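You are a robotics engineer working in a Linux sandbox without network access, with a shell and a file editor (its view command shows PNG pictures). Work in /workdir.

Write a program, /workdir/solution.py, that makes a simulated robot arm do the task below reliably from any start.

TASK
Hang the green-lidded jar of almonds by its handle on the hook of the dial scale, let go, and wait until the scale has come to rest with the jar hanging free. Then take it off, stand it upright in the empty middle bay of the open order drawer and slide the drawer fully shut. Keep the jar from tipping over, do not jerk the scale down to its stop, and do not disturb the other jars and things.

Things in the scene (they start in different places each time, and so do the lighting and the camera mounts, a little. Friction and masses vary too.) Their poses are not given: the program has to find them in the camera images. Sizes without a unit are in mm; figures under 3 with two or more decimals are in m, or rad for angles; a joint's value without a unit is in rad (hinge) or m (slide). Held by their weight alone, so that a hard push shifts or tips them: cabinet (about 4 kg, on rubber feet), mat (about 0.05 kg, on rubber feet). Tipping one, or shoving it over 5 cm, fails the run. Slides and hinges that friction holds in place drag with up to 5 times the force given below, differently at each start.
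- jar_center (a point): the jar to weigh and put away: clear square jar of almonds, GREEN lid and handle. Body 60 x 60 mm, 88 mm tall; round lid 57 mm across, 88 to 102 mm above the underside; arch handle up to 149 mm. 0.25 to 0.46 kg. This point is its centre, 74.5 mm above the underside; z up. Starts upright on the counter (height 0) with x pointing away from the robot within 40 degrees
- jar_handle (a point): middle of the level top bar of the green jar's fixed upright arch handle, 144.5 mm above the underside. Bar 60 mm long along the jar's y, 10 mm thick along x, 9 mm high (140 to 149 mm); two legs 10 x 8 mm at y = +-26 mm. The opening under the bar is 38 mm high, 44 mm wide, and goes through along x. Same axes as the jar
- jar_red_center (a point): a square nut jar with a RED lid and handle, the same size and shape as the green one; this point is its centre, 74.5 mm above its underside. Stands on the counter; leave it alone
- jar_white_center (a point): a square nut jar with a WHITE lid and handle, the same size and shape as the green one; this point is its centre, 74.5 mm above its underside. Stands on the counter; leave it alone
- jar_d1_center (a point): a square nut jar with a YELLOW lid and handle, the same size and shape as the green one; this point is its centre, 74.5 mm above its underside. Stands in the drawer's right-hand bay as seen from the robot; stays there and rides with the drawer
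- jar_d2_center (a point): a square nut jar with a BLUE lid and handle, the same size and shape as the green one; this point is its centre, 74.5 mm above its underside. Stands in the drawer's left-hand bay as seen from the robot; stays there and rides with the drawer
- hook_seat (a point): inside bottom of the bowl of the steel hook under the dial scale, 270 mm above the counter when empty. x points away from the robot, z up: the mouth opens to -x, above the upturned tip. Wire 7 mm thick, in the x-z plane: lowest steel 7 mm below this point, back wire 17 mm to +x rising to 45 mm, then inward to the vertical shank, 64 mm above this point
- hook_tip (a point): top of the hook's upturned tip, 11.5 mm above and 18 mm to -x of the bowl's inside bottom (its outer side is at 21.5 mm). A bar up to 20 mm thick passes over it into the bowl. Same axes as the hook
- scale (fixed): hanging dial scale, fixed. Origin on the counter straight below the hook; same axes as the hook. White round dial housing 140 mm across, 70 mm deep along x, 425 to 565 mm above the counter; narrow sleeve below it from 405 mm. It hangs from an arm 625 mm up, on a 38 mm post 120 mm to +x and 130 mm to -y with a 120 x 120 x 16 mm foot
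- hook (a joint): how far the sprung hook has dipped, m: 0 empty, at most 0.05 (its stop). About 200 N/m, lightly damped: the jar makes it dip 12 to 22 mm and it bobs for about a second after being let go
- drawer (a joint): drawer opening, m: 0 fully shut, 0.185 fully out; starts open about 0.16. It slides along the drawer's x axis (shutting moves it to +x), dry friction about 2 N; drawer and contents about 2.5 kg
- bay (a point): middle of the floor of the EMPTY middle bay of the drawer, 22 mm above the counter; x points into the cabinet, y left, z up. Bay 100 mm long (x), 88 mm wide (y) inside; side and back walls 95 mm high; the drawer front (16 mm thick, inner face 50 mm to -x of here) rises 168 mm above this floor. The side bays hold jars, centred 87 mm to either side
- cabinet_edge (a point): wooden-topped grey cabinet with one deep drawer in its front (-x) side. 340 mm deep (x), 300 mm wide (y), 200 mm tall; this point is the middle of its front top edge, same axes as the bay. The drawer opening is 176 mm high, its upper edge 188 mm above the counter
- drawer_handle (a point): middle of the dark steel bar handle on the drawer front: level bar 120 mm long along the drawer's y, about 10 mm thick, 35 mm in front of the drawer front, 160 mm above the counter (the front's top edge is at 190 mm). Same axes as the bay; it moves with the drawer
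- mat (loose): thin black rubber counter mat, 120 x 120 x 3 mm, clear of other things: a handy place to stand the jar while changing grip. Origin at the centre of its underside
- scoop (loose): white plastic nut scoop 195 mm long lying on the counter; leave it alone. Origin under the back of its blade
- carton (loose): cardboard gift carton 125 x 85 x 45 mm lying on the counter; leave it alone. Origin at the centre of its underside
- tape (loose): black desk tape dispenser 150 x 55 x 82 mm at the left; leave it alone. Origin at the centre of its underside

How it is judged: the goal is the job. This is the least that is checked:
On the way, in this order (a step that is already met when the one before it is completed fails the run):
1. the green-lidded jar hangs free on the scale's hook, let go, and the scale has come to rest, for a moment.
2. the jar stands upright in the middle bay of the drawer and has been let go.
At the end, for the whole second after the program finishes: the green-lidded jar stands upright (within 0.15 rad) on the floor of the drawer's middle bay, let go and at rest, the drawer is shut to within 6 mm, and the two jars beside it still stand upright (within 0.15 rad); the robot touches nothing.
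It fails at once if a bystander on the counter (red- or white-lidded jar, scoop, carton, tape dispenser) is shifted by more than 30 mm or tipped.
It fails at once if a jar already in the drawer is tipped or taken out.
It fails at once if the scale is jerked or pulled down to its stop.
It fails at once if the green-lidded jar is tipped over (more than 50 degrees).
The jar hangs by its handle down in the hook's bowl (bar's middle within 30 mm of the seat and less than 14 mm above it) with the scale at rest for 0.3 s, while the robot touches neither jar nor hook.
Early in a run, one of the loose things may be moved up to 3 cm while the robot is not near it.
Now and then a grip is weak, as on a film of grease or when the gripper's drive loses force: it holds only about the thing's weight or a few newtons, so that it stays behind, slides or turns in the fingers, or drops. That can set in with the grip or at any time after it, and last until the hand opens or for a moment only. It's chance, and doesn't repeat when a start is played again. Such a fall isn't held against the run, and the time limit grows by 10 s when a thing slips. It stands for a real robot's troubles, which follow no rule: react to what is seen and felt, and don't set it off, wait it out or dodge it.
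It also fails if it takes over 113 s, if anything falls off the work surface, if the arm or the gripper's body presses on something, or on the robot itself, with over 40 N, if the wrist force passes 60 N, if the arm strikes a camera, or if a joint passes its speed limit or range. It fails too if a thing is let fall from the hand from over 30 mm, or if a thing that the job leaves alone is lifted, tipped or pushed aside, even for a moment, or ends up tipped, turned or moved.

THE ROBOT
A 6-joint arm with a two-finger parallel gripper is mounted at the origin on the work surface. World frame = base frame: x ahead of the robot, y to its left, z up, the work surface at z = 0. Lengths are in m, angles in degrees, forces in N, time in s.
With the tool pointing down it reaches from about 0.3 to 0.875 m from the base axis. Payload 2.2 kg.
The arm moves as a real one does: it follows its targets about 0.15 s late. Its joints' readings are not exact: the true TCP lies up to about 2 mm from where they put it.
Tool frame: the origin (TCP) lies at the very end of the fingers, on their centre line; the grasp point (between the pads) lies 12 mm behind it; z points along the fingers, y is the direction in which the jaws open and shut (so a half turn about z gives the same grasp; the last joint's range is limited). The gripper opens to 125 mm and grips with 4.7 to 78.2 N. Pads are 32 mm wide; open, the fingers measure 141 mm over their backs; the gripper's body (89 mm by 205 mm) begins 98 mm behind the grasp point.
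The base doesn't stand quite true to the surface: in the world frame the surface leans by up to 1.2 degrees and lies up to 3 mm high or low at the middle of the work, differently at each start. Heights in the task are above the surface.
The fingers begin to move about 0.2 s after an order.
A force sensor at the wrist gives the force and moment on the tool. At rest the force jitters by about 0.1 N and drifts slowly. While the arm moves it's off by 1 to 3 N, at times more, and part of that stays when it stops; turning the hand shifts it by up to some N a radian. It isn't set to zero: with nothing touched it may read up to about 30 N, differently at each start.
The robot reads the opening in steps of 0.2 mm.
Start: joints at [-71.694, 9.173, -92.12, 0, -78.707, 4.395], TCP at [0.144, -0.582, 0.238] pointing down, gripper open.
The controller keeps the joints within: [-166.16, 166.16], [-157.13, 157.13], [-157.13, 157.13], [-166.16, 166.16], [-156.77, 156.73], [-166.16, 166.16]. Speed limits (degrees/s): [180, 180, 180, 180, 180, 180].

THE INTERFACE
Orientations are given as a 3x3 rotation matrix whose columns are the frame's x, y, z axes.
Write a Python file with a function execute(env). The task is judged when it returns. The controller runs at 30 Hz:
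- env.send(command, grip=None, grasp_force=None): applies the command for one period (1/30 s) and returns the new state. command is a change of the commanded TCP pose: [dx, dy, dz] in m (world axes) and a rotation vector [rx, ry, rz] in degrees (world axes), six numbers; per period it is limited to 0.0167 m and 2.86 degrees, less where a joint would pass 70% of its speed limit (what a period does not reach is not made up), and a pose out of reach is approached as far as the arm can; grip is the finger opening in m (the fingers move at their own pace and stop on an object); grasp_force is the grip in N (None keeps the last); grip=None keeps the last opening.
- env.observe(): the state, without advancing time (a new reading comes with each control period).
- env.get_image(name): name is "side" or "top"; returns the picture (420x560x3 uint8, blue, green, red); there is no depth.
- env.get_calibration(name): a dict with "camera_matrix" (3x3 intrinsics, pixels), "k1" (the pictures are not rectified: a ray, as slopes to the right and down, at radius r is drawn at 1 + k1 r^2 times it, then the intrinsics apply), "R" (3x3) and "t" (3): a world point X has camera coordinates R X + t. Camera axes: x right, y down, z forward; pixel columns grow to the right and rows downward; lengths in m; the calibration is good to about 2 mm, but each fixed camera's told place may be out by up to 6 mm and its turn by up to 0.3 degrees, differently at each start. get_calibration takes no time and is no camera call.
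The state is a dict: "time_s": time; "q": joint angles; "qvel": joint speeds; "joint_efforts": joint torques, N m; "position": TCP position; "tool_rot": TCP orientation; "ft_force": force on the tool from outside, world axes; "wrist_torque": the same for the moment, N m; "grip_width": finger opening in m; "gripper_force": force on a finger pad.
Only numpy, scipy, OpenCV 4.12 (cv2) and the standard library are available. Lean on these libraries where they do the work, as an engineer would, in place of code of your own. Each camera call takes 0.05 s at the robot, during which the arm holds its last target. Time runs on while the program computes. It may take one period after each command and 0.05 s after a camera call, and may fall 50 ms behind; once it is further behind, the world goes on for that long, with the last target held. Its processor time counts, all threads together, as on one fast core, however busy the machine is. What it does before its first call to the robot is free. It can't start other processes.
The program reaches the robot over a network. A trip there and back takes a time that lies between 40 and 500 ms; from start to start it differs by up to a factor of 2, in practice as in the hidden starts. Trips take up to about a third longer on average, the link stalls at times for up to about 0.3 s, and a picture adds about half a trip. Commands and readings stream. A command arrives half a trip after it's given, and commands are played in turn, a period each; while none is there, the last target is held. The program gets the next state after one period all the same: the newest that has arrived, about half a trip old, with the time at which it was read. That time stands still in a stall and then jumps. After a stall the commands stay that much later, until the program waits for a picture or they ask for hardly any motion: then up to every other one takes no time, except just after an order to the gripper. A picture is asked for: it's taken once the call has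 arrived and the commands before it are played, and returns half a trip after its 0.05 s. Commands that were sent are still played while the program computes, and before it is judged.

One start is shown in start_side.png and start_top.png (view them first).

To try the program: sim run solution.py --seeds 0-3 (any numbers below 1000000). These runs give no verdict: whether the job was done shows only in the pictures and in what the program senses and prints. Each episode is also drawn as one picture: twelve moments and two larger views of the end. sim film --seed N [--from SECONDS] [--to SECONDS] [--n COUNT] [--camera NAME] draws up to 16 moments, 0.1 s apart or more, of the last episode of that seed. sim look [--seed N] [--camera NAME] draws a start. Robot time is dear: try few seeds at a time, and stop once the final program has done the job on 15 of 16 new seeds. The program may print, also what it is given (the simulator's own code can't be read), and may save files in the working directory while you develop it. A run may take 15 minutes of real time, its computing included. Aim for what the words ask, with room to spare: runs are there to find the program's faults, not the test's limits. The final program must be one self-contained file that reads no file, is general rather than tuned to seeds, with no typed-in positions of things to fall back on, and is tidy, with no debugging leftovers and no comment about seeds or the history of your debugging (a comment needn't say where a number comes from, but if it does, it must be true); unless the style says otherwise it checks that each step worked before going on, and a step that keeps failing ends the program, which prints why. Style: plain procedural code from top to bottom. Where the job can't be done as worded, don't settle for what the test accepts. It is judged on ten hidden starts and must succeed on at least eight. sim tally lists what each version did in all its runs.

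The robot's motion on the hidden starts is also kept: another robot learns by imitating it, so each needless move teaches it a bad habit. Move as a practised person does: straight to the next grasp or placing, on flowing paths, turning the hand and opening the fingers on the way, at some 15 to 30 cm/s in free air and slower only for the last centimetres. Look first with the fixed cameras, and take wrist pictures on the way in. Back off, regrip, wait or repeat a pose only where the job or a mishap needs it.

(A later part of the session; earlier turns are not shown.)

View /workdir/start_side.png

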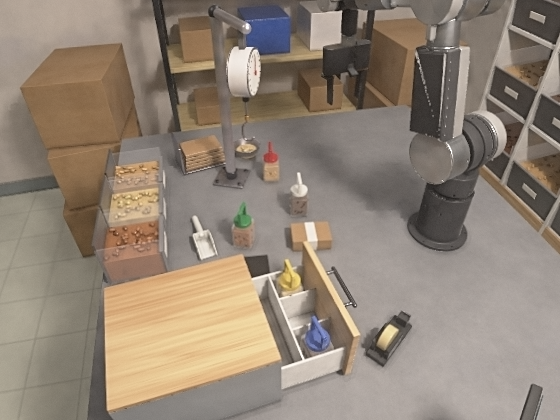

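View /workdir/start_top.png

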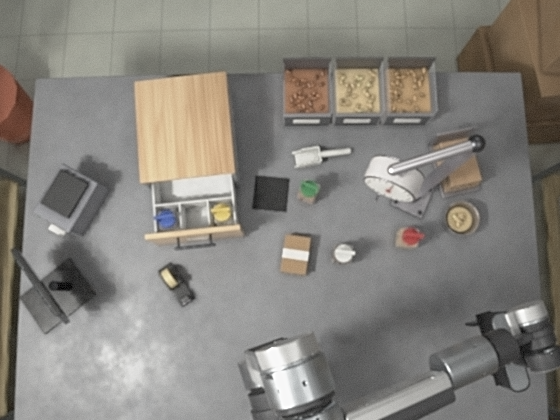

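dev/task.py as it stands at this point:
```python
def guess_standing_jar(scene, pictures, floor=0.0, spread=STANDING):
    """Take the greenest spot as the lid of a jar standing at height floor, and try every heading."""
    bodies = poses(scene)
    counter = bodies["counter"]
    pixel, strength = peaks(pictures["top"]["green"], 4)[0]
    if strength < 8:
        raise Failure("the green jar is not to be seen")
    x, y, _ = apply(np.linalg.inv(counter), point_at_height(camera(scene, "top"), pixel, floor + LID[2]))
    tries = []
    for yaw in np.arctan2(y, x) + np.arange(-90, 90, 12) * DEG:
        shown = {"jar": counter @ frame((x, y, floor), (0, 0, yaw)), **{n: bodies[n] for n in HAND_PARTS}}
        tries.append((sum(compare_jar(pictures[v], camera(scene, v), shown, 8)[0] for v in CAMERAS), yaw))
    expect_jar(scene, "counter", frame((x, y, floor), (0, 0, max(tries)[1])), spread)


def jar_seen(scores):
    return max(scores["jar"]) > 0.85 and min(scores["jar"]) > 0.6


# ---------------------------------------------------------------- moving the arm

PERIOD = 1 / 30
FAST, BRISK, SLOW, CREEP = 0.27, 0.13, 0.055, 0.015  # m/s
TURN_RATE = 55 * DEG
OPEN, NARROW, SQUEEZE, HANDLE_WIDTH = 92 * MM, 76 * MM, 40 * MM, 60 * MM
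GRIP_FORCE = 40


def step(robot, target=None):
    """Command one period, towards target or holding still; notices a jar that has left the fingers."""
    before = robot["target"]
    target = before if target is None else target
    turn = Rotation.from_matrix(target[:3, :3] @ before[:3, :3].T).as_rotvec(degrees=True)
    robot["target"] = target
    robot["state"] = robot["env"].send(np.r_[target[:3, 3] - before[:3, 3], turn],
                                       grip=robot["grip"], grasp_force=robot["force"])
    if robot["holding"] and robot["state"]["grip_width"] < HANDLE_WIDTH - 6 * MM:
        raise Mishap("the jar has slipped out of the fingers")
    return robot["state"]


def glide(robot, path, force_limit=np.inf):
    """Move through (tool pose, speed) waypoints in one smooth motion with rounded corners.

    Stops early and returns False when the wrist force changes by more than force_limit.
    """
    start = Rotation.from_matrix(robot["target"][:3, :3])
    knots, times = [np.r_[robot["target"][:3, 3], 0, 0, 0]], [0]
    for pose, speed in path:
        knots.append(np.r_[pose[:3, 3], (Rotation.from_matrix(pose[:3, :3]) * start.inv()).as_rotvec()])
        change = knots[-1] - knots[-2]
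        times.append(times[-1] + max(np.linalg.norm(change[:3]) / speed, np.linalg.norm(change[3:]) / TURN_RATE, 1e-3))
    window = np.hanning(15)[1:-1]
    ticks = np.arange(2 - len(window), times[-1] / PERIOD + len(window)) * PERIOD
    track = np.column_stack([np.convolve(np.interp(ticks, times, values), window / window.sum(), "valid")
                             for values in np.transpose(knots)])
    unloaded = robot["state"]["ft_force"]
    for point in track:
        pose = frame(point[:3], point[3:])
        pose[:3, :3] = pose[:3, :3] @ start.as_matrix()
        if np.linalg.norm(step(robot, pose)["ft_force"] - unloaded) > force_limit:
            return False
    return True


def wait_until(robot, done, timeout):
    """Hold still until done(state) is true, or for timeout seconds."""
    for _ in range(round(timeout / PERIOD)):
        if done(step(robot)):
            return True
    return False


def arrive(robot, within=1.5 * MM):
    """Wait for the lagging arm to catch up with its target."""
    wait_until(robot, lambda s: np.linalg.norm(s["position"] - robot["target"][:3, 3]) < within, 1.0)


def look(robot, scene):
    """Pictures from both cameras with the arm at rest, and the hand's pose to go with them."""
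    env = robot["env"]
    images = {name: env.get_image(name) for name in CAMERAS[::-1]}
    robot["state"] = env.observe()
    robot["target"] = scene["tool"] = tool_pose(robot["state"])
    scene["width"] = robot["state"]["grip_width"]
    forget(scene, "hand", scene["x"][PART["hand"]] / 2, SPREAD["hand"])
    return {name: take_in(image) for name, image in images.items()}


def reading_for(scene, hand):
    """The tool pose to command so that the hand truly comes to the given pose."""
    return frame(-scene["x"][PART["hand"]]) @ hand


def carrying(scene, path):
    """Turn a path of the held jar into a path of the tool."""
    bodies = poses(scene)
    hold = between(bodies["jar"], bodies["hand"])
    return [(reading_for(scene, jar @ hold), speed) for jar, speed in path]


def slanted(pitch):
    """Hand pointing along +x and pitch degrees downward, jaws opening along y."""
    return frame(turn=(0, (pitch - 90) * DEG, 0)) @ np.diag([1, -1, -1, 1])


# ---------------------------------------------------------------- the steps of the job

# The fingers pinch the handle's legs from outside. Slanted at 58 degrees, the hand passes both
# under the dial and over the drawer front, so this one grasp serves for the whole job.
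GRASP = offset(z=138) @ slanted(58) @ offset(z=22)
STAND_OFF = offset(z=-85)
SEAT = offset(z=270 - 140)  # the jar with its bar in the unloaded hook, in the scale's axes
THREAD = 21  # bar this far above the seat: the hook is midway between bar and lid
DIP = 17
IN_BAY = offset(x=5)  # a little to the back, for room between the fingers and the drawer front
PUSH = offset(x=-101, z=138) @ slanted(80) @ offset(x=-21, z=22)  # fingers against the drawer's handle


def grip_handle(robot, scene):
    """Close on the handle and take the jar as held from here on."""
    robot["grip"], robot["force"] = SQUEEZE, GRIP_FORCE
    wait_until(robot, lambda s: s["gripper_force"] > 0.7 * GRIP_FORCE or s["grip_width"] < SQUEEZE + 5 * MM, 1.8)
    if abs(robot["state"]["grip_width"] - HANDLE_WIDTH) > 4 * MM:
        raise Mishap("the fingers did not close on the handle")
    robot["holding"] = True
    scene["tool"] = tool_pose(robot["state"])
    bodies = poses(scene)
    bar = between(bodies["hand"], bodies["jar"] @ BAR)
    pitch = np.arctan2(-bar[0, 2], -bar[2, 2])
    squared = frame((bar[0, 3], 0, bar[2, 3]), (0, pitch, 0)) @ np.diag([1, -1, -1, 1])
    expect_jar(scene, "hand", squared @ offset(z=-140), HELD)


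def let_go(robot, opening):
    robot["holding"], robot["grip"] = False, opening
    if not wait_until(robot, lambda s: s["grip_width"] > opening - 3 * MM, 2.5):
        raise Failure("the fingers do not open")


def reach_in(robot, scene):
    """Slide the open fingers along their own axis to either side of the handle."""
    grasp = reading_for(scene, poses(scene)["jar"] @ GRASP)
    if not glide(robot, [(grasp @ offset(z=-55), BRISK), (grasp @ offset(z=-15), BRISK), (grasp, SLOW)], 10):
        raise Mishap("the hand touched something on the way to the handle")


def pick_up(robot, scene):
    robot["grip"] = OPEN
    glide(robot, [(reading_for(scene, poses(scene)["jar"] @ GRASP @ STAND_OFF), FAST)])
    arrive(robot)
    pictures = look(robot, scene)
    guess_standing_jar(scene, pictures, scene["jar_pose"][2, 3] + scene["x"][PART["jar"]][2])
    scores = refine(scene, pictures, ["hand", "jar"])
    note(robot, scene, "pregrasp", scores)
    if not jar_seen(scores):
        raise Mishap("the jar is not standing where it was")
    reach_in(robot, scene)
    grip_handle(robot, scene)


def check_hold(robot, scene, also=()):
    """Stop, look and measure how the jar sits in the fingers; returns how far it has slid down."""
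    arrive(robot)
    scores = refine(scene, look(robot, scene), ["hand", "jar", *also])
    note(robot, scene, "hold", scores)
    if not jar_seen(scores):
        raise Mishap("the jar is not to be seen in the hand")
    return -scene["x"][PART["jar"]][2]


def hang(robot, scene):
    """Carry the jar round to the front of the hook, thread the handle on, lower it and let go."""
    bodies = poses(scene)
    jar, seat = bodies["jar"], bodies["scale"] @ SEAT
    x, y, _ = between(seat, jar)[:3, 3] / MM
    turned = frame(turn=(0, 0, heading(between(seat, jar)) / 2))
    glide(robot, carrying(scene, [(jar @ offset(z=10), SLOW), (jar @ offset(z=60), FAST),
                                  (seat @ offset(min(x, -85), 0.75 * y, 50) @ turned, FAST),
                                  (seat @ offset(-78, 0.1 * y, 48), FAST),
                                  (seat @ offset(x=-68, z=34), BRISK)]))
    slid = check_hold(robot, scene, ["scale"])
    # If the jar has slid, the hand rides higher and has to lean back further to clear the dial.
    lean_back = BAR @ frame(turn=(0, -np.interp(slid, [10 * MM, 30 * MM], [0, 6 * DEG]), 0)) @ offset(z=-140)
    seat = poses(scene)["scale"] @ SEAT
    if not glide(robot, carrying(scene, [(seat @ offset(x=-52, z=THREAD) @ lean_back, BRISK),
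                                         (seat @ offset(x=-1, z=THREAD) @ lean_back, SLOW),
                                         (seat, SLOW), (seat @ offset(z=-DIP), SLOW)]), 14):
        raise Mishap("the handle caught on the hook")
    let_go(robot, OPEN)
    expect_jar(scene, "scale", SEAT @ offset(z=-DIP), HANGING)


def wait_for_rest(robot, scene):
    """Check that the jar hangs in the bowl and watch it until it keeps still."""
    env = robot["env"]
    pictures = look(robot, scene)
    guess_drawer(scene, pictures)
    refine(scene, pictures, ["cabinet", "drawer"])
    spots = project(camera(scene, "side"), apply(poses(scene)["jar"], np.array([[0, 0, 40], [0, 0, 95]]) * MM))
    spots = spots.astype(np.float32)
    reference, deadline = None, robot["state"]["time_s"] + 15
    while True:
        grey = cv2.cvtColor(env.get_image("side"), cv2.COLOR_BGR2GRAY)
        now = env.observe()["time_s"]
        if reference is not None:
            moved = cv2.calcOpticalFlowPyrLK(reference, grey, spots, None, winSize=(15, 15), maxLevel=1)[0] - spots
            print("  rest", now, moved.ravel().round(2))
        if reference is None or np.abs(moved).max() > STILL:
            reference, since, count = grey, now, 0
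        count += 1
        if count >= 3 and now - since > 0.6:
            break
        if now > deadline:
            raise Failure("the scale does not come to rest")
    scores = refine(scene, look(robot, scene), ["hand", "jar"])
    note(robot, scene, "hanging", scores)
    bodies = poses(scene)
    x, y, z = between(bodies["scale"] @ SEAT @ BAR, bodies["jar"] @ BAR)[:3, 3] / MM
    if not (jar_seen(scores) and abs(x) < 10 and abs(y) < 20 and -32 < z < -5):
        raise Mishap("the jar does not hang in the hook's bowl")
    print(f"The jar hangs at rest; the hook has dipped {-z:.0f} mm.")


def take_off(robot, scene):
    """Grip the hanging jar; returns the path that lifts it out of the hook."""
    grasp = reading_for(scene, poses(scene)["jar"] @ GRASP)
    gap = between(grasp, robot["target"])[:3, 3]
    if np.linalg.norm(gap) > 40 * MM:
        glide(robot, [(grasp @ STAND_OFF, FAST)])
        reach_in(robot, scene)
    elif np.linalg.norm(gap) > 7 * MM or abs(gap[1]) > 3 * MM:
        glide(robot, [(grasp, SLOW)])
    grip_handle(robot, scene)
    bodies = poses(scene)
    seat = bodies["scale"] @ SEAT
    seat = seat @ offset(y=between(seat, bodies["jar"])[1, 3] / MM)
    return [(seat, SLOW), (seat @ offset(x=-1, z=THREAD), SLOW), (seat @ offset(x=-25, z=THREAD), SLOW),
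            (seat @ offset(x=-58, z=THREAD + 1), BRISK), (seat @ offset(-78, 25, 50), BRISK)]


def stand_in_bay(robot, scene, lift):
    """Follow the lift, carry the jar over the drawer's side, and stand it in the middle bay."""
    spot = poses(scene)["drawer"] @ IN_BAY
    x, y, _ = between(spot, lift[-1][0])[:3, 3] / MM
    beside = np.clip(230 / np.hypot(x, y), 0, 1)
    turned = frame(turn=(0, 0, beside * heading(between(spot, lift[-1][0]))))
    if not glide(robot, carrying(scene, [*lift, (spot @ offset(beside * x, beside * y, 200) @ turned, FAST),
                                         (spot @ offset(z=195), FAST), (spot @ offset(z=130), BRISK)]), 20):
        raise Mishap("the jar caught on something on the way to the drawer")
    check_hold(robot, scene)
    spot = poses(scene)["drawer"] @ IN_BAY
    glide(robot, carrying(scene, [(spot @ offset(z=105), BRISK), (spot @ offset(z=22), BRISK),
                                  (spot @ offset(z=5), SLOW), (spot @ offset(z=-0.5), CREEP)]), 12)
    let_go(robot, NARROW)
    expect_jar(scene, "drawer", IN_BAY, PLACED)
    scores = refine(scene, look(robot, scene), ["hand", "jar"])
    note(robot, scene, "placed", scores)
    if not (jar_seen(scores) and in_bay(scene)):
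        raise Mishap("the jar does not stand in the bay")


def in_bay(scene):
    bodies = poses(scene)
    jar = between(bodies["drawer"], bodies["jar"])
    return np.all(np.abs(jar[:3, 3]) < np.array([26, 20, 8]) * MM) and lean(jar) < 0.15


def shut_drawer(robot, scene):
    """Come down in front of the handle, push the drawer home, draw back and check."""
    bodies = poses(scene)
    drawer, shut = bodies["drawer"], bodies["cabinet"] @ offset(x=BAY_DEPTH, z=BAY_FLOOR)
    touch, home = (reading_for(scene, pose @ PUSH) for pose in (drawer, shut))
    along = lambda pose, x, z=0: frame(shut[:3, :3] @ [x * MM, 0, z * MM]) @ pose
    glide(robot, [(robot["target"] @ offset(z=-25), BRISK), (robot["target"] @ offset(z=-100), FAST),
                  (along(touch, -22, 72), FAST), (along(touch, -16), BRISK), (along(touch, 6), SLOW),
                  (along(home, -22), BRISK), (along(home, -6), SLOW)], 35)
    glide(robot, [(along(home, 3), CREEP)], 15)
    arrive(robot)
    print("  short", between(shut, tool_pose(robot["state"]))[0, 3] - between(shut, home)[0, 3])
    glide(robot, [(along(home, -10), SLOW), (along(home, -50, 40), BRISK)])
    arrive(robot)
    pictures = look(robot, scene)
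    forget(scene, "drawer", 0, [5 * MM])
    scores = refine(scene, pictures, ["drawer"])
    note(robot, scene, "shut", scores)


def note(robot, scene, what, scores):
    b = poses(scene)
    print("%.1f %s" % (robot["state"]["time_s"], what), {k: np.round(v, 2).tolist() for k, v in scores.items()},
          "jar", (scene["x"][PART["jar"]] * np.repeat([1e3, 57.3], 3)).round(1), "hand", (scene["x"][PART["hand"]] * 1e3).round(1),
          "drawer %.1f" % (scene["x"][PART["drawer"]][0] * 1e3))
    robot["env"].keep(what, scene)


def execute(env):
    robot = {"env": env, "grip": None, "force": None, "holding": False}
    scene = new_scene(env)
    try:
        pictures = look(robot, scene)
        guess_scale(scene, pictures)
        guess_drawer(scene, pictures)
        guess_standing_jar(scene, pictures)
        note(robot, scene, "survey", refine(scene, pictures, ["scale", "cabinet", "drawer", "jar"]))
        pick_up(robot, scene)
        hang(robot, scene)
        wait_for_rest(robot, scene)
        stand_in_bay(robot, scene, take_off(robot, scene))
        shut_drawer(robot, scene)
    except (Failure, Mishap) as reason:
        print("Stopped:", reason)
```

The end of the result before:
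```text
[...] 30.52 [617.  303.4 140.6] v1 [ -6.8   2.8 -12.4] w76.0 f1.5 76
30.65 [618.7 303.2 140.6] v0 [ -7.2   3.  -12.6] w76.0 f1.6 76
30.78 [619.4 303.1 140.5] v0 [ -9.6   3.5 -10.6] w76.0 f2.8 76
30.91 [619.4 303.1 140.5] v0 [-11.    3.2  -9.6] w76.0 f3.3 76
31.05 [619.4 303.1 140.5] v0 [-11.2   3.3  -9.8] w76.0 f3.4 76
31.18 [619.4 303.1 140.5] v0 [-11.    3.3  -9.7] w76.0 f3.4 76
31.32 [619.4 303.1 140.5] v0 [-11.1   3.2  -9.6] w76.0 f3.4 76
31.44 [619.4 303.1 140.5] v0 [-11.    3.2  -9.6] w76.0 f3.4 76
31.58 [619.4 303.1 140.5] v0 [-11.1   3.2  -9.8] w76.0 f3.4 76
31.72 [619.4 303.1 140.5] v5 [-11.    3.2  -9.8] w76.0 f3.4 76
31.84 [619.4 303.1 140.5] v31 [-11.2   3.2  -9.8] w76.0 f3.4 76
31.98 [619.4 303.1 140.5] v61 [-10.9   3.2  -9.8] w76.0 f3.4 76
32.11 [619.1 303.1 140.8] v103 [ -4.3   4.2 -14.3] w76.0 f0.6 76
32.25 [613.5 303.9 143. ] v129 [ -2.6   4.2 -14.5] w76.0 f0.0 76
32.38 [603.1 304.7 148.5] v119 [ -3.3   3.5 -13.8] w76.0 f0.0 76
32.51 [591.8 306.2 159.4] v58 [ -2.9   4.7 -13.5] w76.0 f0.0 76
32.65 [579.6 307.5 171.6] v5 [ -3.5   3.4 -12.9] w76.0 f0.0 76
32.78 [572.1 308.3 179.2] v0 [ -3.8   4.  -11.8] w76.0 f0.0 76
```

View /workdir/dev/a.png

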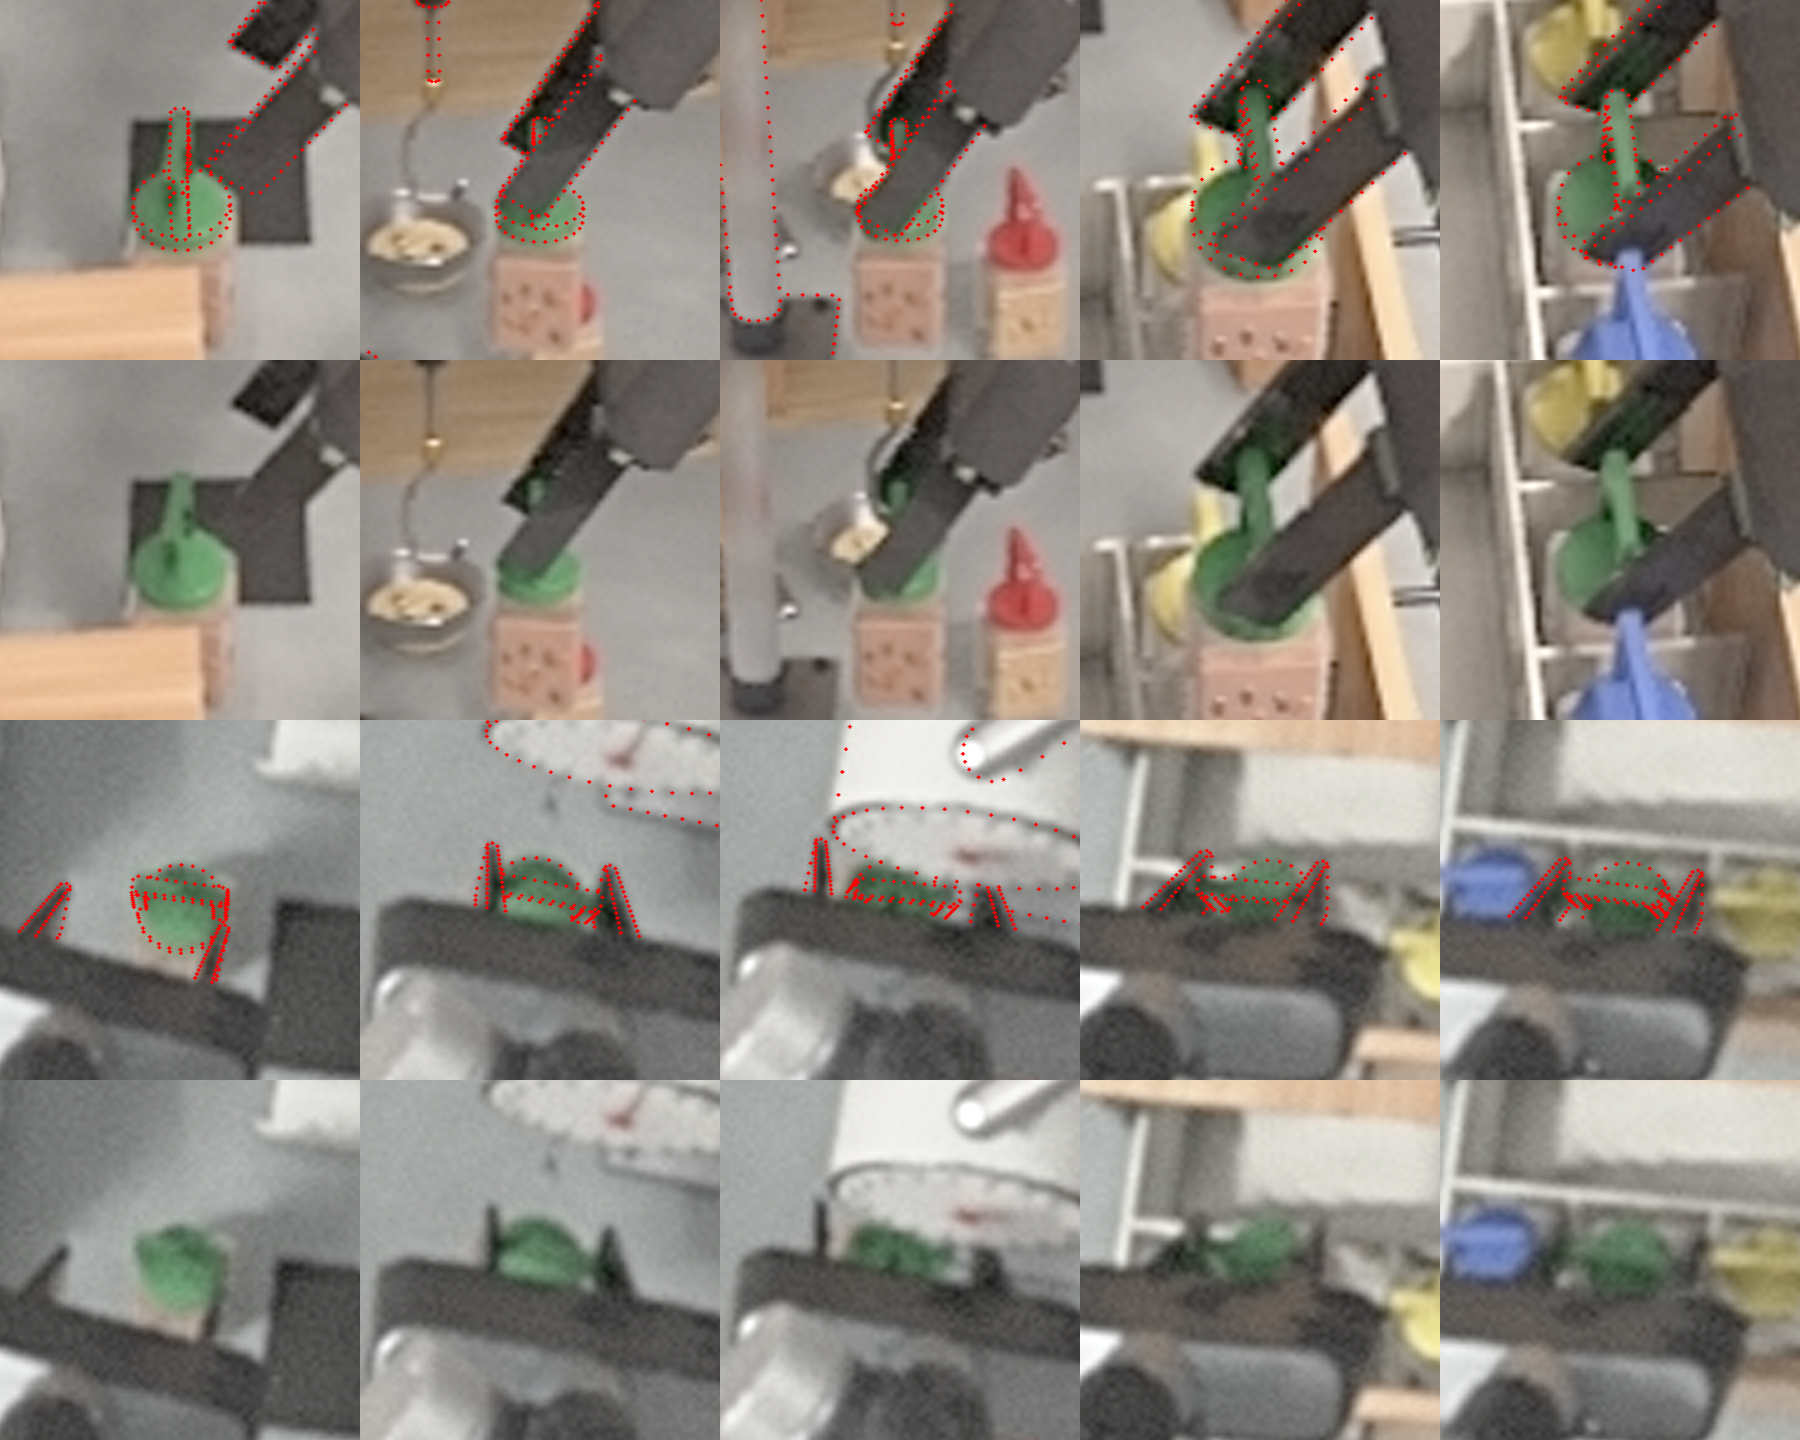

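```bash
cd /workdir; python3 - <<'E'
s=open('dev/task.py').read()
a=s.index('def shut_drawer');b=s.index('def note')
s=s[:a]+'''def shut_drawer(robot, scene):
    """Come down in front of the handle, push the drawer home, draw back and check."""
    withdraw = [(robot["target"] @ offset(z=-25), BRISK), (robot["target"] @ offset(z=-100), FAST)]
    if between(poses(scene)["drawer"], robot["target"])[2, 3] > 170 * MM:
        withdraw = []
    for extra in (4, 7, 10):
        bodies = poses(scene)
        shut = bodies["cabinet"] @ offset(x=BAY_DEPTH, z=BAY_FLOOR)
        opening = scene["x"][PART["drawer"]][0] / MM

        def pushing(x, z=0):
            return reading_for(scene, shut @ offset(x=x, z=z) @ PUSH)

        path = [(pushing(-opening - 14), BRISK), (pushing(-opening + 6), SLOW)]
        if opening > 60:
            path = [*withdraw, (pushing(-opening - 22, 72), FAST), *path, (pushing(-22), BRISK)]
        glide(robot, [*path, (pushing(-3), SLOW), (pushing(extra), CREEP)], 32)
        hold_still(robot, 0.3)
        reached = between(shut, tool_pose(robot["state"]))[0, 3] - between(shut, pushing(0))[0, 3]
        print("  reached", reached, robot["state"]["ft_force"])
        glide(robot, [(pushing(reached / MM - 10), SLOW), (pushing(reached / MM - 45, 25), BRISK)])
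        arrive(robot, 5 * MM)
        pictures = look(robot, scene)
        forget(scene, "drawer", max(-reached, 0), [5 * MM])
        scores = refine(scene, pictures, ["drawer"])
        note(robot, scene, "shut", scores)
        if max(scores["drawer"]) > 0.45 and scene["x"][PART["drawer"]][0] < 3 * MM:
            return
        withdraw = []
    raise Failure("the drawer does not shut")


def find_jar_again(robot, scene):
    """After a mishap: open the hand, draw it back and see where the jar is."""
    robot["target"] = robot["target"]
    let_go(robot, NARROW)
    glide(robot, [(robot["target"] @ STAND_OFF, BRISK)])
    for _ in range(3):
        arrive(robot)
        pictures = look(robot, scene)
        for place, is_there in (("scale", on_hook), ("drawer", in_bay), ("counter", lambda _: True)):
            trial = copy.deepcopy(scene)
            if place == "counter":
                guess_standing_jar(trial, pictures)
            else:
                expect_jar(trial, place, *{"scale": (SEAT @ offset(z=-DIP), 2 * HANGING), "drawer": (IN_BAY, 2 * PLACED)}[place])
            scores = refine(trial, pictures, ["jar"])
            note(robot, trial, "again " + place, scores)
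            if jar_seen(scores) and is_there(trial):
                scene.update(trial)
                return place
        away = -robot["target"][:3, 2] * (1, 1, 0)
        glide(robot, [(frame(70 * MM * away / np.linalg.norm(away)) @ robot["target"], FAST)])
    raise Failure("the jar is neither upright on the counter or in the bay, nor on the hook")


'''.replace('    robot["target"] = robot["target"]\n','')+s[b:]
a=s.index('        pick_up(robot, scene)\n        hang')
s=s[:a]+'''        place, weighed = "counter", False
        for tries in range(5):
            try:
                if place == "counter":
                    pick_up(robot, scene, tries > 0)
                    lift = [(poses(scene)["jar"] @ offset(z=10), SLOW), (poses(scene)["jar"] @ offset(z=60), FAST)]
                    if weighed:
                        lift.append((poses(scene)["jar"] @ offset(x=-60, z=200), FAST))
                    else:
                        hang(robot, scene, lift)
                        place = "scale"
                if place == "scale":
                    wait_for_rest(robot, scene)
                    weighed = True
                    lift = take_off(robot, scene)
                if place != "drawer":
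                    stand_in_bay(robot, scene, lift)
                break
            except Mishap as mishap:
                print(f"Mishap: {mishap}.", robot["state"]["time_s"])
                place = find_jar_again(robot, scene)
        else:
            raise Failure("too many mishaps with the jar")
        shut_drawer(robot, scene)
        print("Done")
    except Failure as reason:
        print("Stopped:", reason)
'''
s=s.replace('def hang(robot, scene):','def hang(robot, scene, lift):').replace('[(jar @ offset(z=10), SLOW), (jar @ offset(z=60), FAST),\n                                  (seat @','[*lift, (seat @')
s=s.replace('''def pick_up(robot, scene):
    robot["grip"] = OPEN
    glide(robot, [(reading_for(scene, poses(scene)["jar"] @ GRASP @ STAND_OFF), FAST)])
''','''def pick_up(robot, scene, from_above):
    robot["grip"] = OPEN
    ready = reading_for(scene, poses(scene)["jar"] @ GRASP @ STAND_OFF)
    far = np.linalg.norm(between(ready, robot["target"])[:2, 3]) > 0.1
    glide(robot, [(ready @ STAND_OFF, FAST)] * int(from_above and far) + [(ready, FAST)])
''')
s=s.replace('''    if strength < 8:
        raise Failure("the green jar is not to be seen")
''','').replace('pixel, strength = peaks(pictures["top"]["green"]','pixel, _ = peaks(pictures["top"]["green"]')
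s=s.replace('''    bodies = poses(scene)
    x, y, z = between(bodies["scale"] @ SEAT @ BAR, bodies["jar"] @ BAR)[:3, 3] / MM
    if not (jar_seen(scores) and abs(x) < 10 and abs(y) < 20 and -32 < z < -5):
        raise Mishap("the jar does not hang in the hook's bowl")
    print(f"The jar hangs at rest; the hook has dipped {-z:.0f} mm.")
''','''    if not (jar_seen(scores) and on_hook(scene)):
        raise Mishap("the jar does not hang in the hook's bowl")


def on_hook(scene):
    bodies = poses(scene)
    x, y, z = between(bodies["scale"] @ SEAT @ BAR, bodies["jar"] @ BAR)[:3, 3] / MM
    return abs(x) < 10 and abs(y) < 22 and -32 < z < -5
''')
s=s.replace('def arrive(','''def hold_still(robot, seconds):
    wait_until(robot, lambda _: False, seconds)


def arrive(''')
s=s.replace('''    if abs(robot["state"]["grip_width"] - HANDLE_WIDTH) > 4 * MM:
        raise Mishap("the fingers did not close on the handle")
''','''    if abs(robot["state"]["grip_width"] - HANDLE_WIDTH) > 4 * MM:
        raise Mishap("the fingers did not close on the handle")
    if robot["state"]["gripper_force"] < 0.5 * GRIP_FORCE:
        raise Mishap("the grip is too weak")
''')
s=s.replace('            print("  rest", now, moved.ravel().round(2))\n','')
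s=s.replace("if count >= 3 and now - since > 0.6:","if count >= 3 and now - since > 2.0:")
open('dev/task.py','w').write(s)
E
sed -i '1s/^/import copy\n/' dev/vision.py
cat dev/vision.py dev/task.py dev/wrap.py > dev/run.py; sim run dev/run.py --seeds 1-4
```

```text
seed 1: ran (31.9 s, 1.02 s of it while the program computed)
  peaks (forces smoothed over 0.04 s; joint_speed as a share of its limit): {'wrist_N': 12.67, 'joint_speed': 0.52}
  printed:
    0.4 survey {'scale': [0.56, 0.53], 'cabinet': [0.79, 0.71], 'drawer': [0.75, 0.59], 'jar': [0.98, 0.99]} jar [ 5.  -8.2  0.2  0.  -0.   4.1] hand [0. 0. 0.] drawer 156.0
    3.9 pregrasp {'hand': [0.63, 0.56], 'jar': [0.98, 0.98]} jar [ 4.5 -4.5  0.3 -0.  -0.   3.8] hand [-0.3  0.2 -0.3] drawer 156.2
    8.6 hold {'hand': [0.67, 0.7], 'jar': [0.97, 0.96], 'scale': [0.58, 0.5]} jar [-1.7  0.2  1.   0.  -1.9 -0. ] hand [-0.   0.3 -0.6] drawer 156.3
    15.8 hanging {'hand': [0.62, 0.66], 'jar': [0.99, 0.93]} jar [ 0.9  1.2  1.9  0.6 -0.7 -1.4] hand [ 0.   0.1 -0.3] drawer 156.2
    21.7 hold {'hand': [0.63, 0.66], 'jar': [0.92, 0.89]} jar [-0.4 -0.1  1.4 -0.  -0.8 -0.1] hand [ 0.4  0.6 -0.4] drawer 156.2
    24.5 placed {'hand': [0.63, 0.65], 'jar': [0.97, 0.93]} jar [  0.5  -1.4  -1.8   0.8   0.1 -13.2] hand [ 0.2  0.4 -0.2] drawer 156.2
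      reached 0.0008369784052936757 [-8.09451947 -1.59244608  5.3172621 ]
    30.5 shut {'drawer': [0.65, 0.53]} jar [  0.5  -1.3  -1.9   0.8   0.1 -13.2] hand [ 0.1  0.2 -0.1] drawer -0.3
    Done
    key 1275
seed 2: ran (34.8 s, 0.88 s of it while the program computed)
  peaks (forces smoothed over 0.04 s; joint_speed as a share of its limit): {'wrist_N': 14.64, 'joint_speed': 0.43}
  printed:
    0.5 survey {'scale': [0.59, 0.52], 'cabinet': [0.69, 0.71], 'drawer': [0.73, 0.62], 'jar': [0.98, 0.99]} jar [ 3.  -0.3  0.1  0.  -0.   3.1] hand [0. 0. 0.] drawer 162.8
    5.2 pregrasp {'hand': [0.58, 0.55], 'jar': [0.98, 0.99]} jar [-3.6 -2.9  0.2 -0.  -0.   1.8] hand [ 0.5 -0.  -0.3] drawer 162.8
    10.3 hold {'hand': [0.57, 0.5], 'jar': [0.97, 0.98], 'scale': [0.58, 0.54]} jar [ 0.2  0.  -0.5  0.  -0.4 -0. ] hand [ 0.4 -0.1 -0.1] drawer 162.9
    17.4 hanging {'hand': [0.59, 0.51], 'jar': [0.94, 0.97]} jar [ 0.4 -3.1 -0.2 -0.1 -0.1 -2. ] hand [ 0.4 -0.3 -0.2] drawer 162.8
    24.2 hold {'hand': [0.58, 0.54], 'jar': [0.98, 0.96]} jar [-0.9 -0.1  2.2  0.   0.7 -0.2] hand [ 0.6  0.8 -0. ] drawer 162.7
    27.2 placed {'hand': [0.62, 0.53], 'jar': [0.98, 0.96]} jar [ 3.7  5.   1.   0.1  0.9 -4.7] hand [0.6 0.6 0.2] drawer 162.6
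      reached -0.00045908666012769994 [-13.61197007  -2.79996603  -4.02462041]
    33.4 shut {'drawer': [0.66, 0.51]} jar [ 3.7  5.   1.1  0.2  0.9 -4.7] hand [0.3 0.3 0.1] drawer 0.4
    Done
    key 40353
seed 3: ran (34.42 s, 0.96 s of it while the program computed)
  peaks (forces smoothed over 0.04 s; joint_speed as a share of its limit): {'wrist_N': 12.32, 'joint_speed': 0.34}
  printed:
    0.6 survey {'scale': [0.57, 0.51], 'cabinet': [0.73, 0.68], 'drawer': [0.66, 0.55], 'jar': [0.99, 0.99]} jar [ 2.3  1.6 -0.1  0.   0.   1.8] hand [0. 0. 0.] drawer 151.2
    4.3 pregrasp {'hand': [0.54, 0.5], 'jar': [0.99, 0.99]} jar [ 5.5  0.8 -0.1  0.  -0.   4. ] hand [-0.2  0.   0.6] drawer 151.2
    9.7 hold {'hand': [0.56, 0.59], 'jar': [0.98, 0.97], 'scale': [0.57, 0.53]} jar [ 1.   0.  -1.9  0.  -0.5 -0. ] hand [-0.1  0.2  0.3] drawer 151.2
    16.8 hanging {'hand': [0.6, 0.58], 'jar': [0.97, 0.97]} jar [ 0.2 -0.4 -4.8  1.  -0.9 -2.9] hand [-0.3 -0.2 -0.1] drawer 151.1
    23.3 hold {'hand': [0.63, 0.5], 'jar': [0.95, 0.96]} jar [-1.5  0.   2.   0.  -0.4 -0.2] hand [0.4 0.4 0.4] drawer 151.0
    26.6 placed {'hand': [0.62, 0.55], 'jar': [0.99, 0.98]} jar [  0.9   0.5   0.9   0.4   0.3 -10.9] hand [ 0.  -0.   0.6] drawer 151.0
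      reached 0.000912249105044477 [-8.20596468  0.06864092  6.63501371]
    33.0 shut {'drawer': [0.68, 0.57]} jar [  0.9   0.4   0.9   0.4   0.3 -10.9] hand [ 0.  -0.   0.3] drawer -0.3
    Done
    key 18837
seed 4: ran (33.08 s, 1.04 s of it while the program computed)
  peaks (forces smoothed over 0.04 s; joint_speed as a share of its limit): {'wrist_N': 15.01, 'joint_speed': 0.31}
  printed:
    0.5 survey {'scale': [0.56, 0.53], 'cabinet': [0.76, 0.62], 'drawer': [0.67, 0.58], 'jar': [0.98, 0.99]} jar [ 5.9 -0.4  0.2  0.  -0.   6. ] hand [0. 0. 0.] drawer 161.9
    4.0 pregrasp {'hand': [0.62, 0.68], 'jar': [0.97, 0.97]} jar [ 6.8 -0.6 -0.   0.  -0.   5.2] hand [-0.3 -0.2 -0.8] drawer 161.9
    8.8 hold {'hand': [0.6, 0.65], 'jar': [0.88, 0.94], 'scale': [0.58, 0.53]} jar [-1.9 -0.1  5.1  0.  -2.2 -0.1] hand [-0.2 -0.4 -0.5] drawer 161.8
    16.0 hanging {'hand': [0.64, 0.67], 'jar': [0.95, 0.92]} jar [ 0.2  2.5  5.1  0.1 -0.7 -3.7] hand [ 0.3  0.2 -0.8] drawer 161.8
    22.6 hold {'hand': [0.59, 0.56], 'jar': [0.89, 0.96]} jar [-0.8 -0.2  3.  -0.   0.2 -0.2] hand [0.3 0.3 0.1] drawer 161.8
    25.6 placed {'hand': [0.57, 0.49], 'jar': [0.96, 0.97]} jar [  3.6   1.2  -1.1   1.    0.9 -11. ] hand [0.1 0.2 0.3] drawer 161.8
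      reached 0.0009523373002995883 [-15.10736046  -1.88033381   5.40528866]
    31.6 shut {'drawer': [0.63, 0.51]} jar [  3.6   1.2  -1.1   1.    0.9 -11. ] hand [0.  0.1 0.1] drawer -0.5
    Done
    key 17599
seed 1 drawn, picture: /workdir/pics/film_24_1.png
seed 2 drawn, picture: /workdir/pics/film_24_2.png
seed 3 drawn, picture: /workdir/pics/film_24_3.png
seed 4 drawn, picture: /workdir/pics/film_24_4.png
4 run
```

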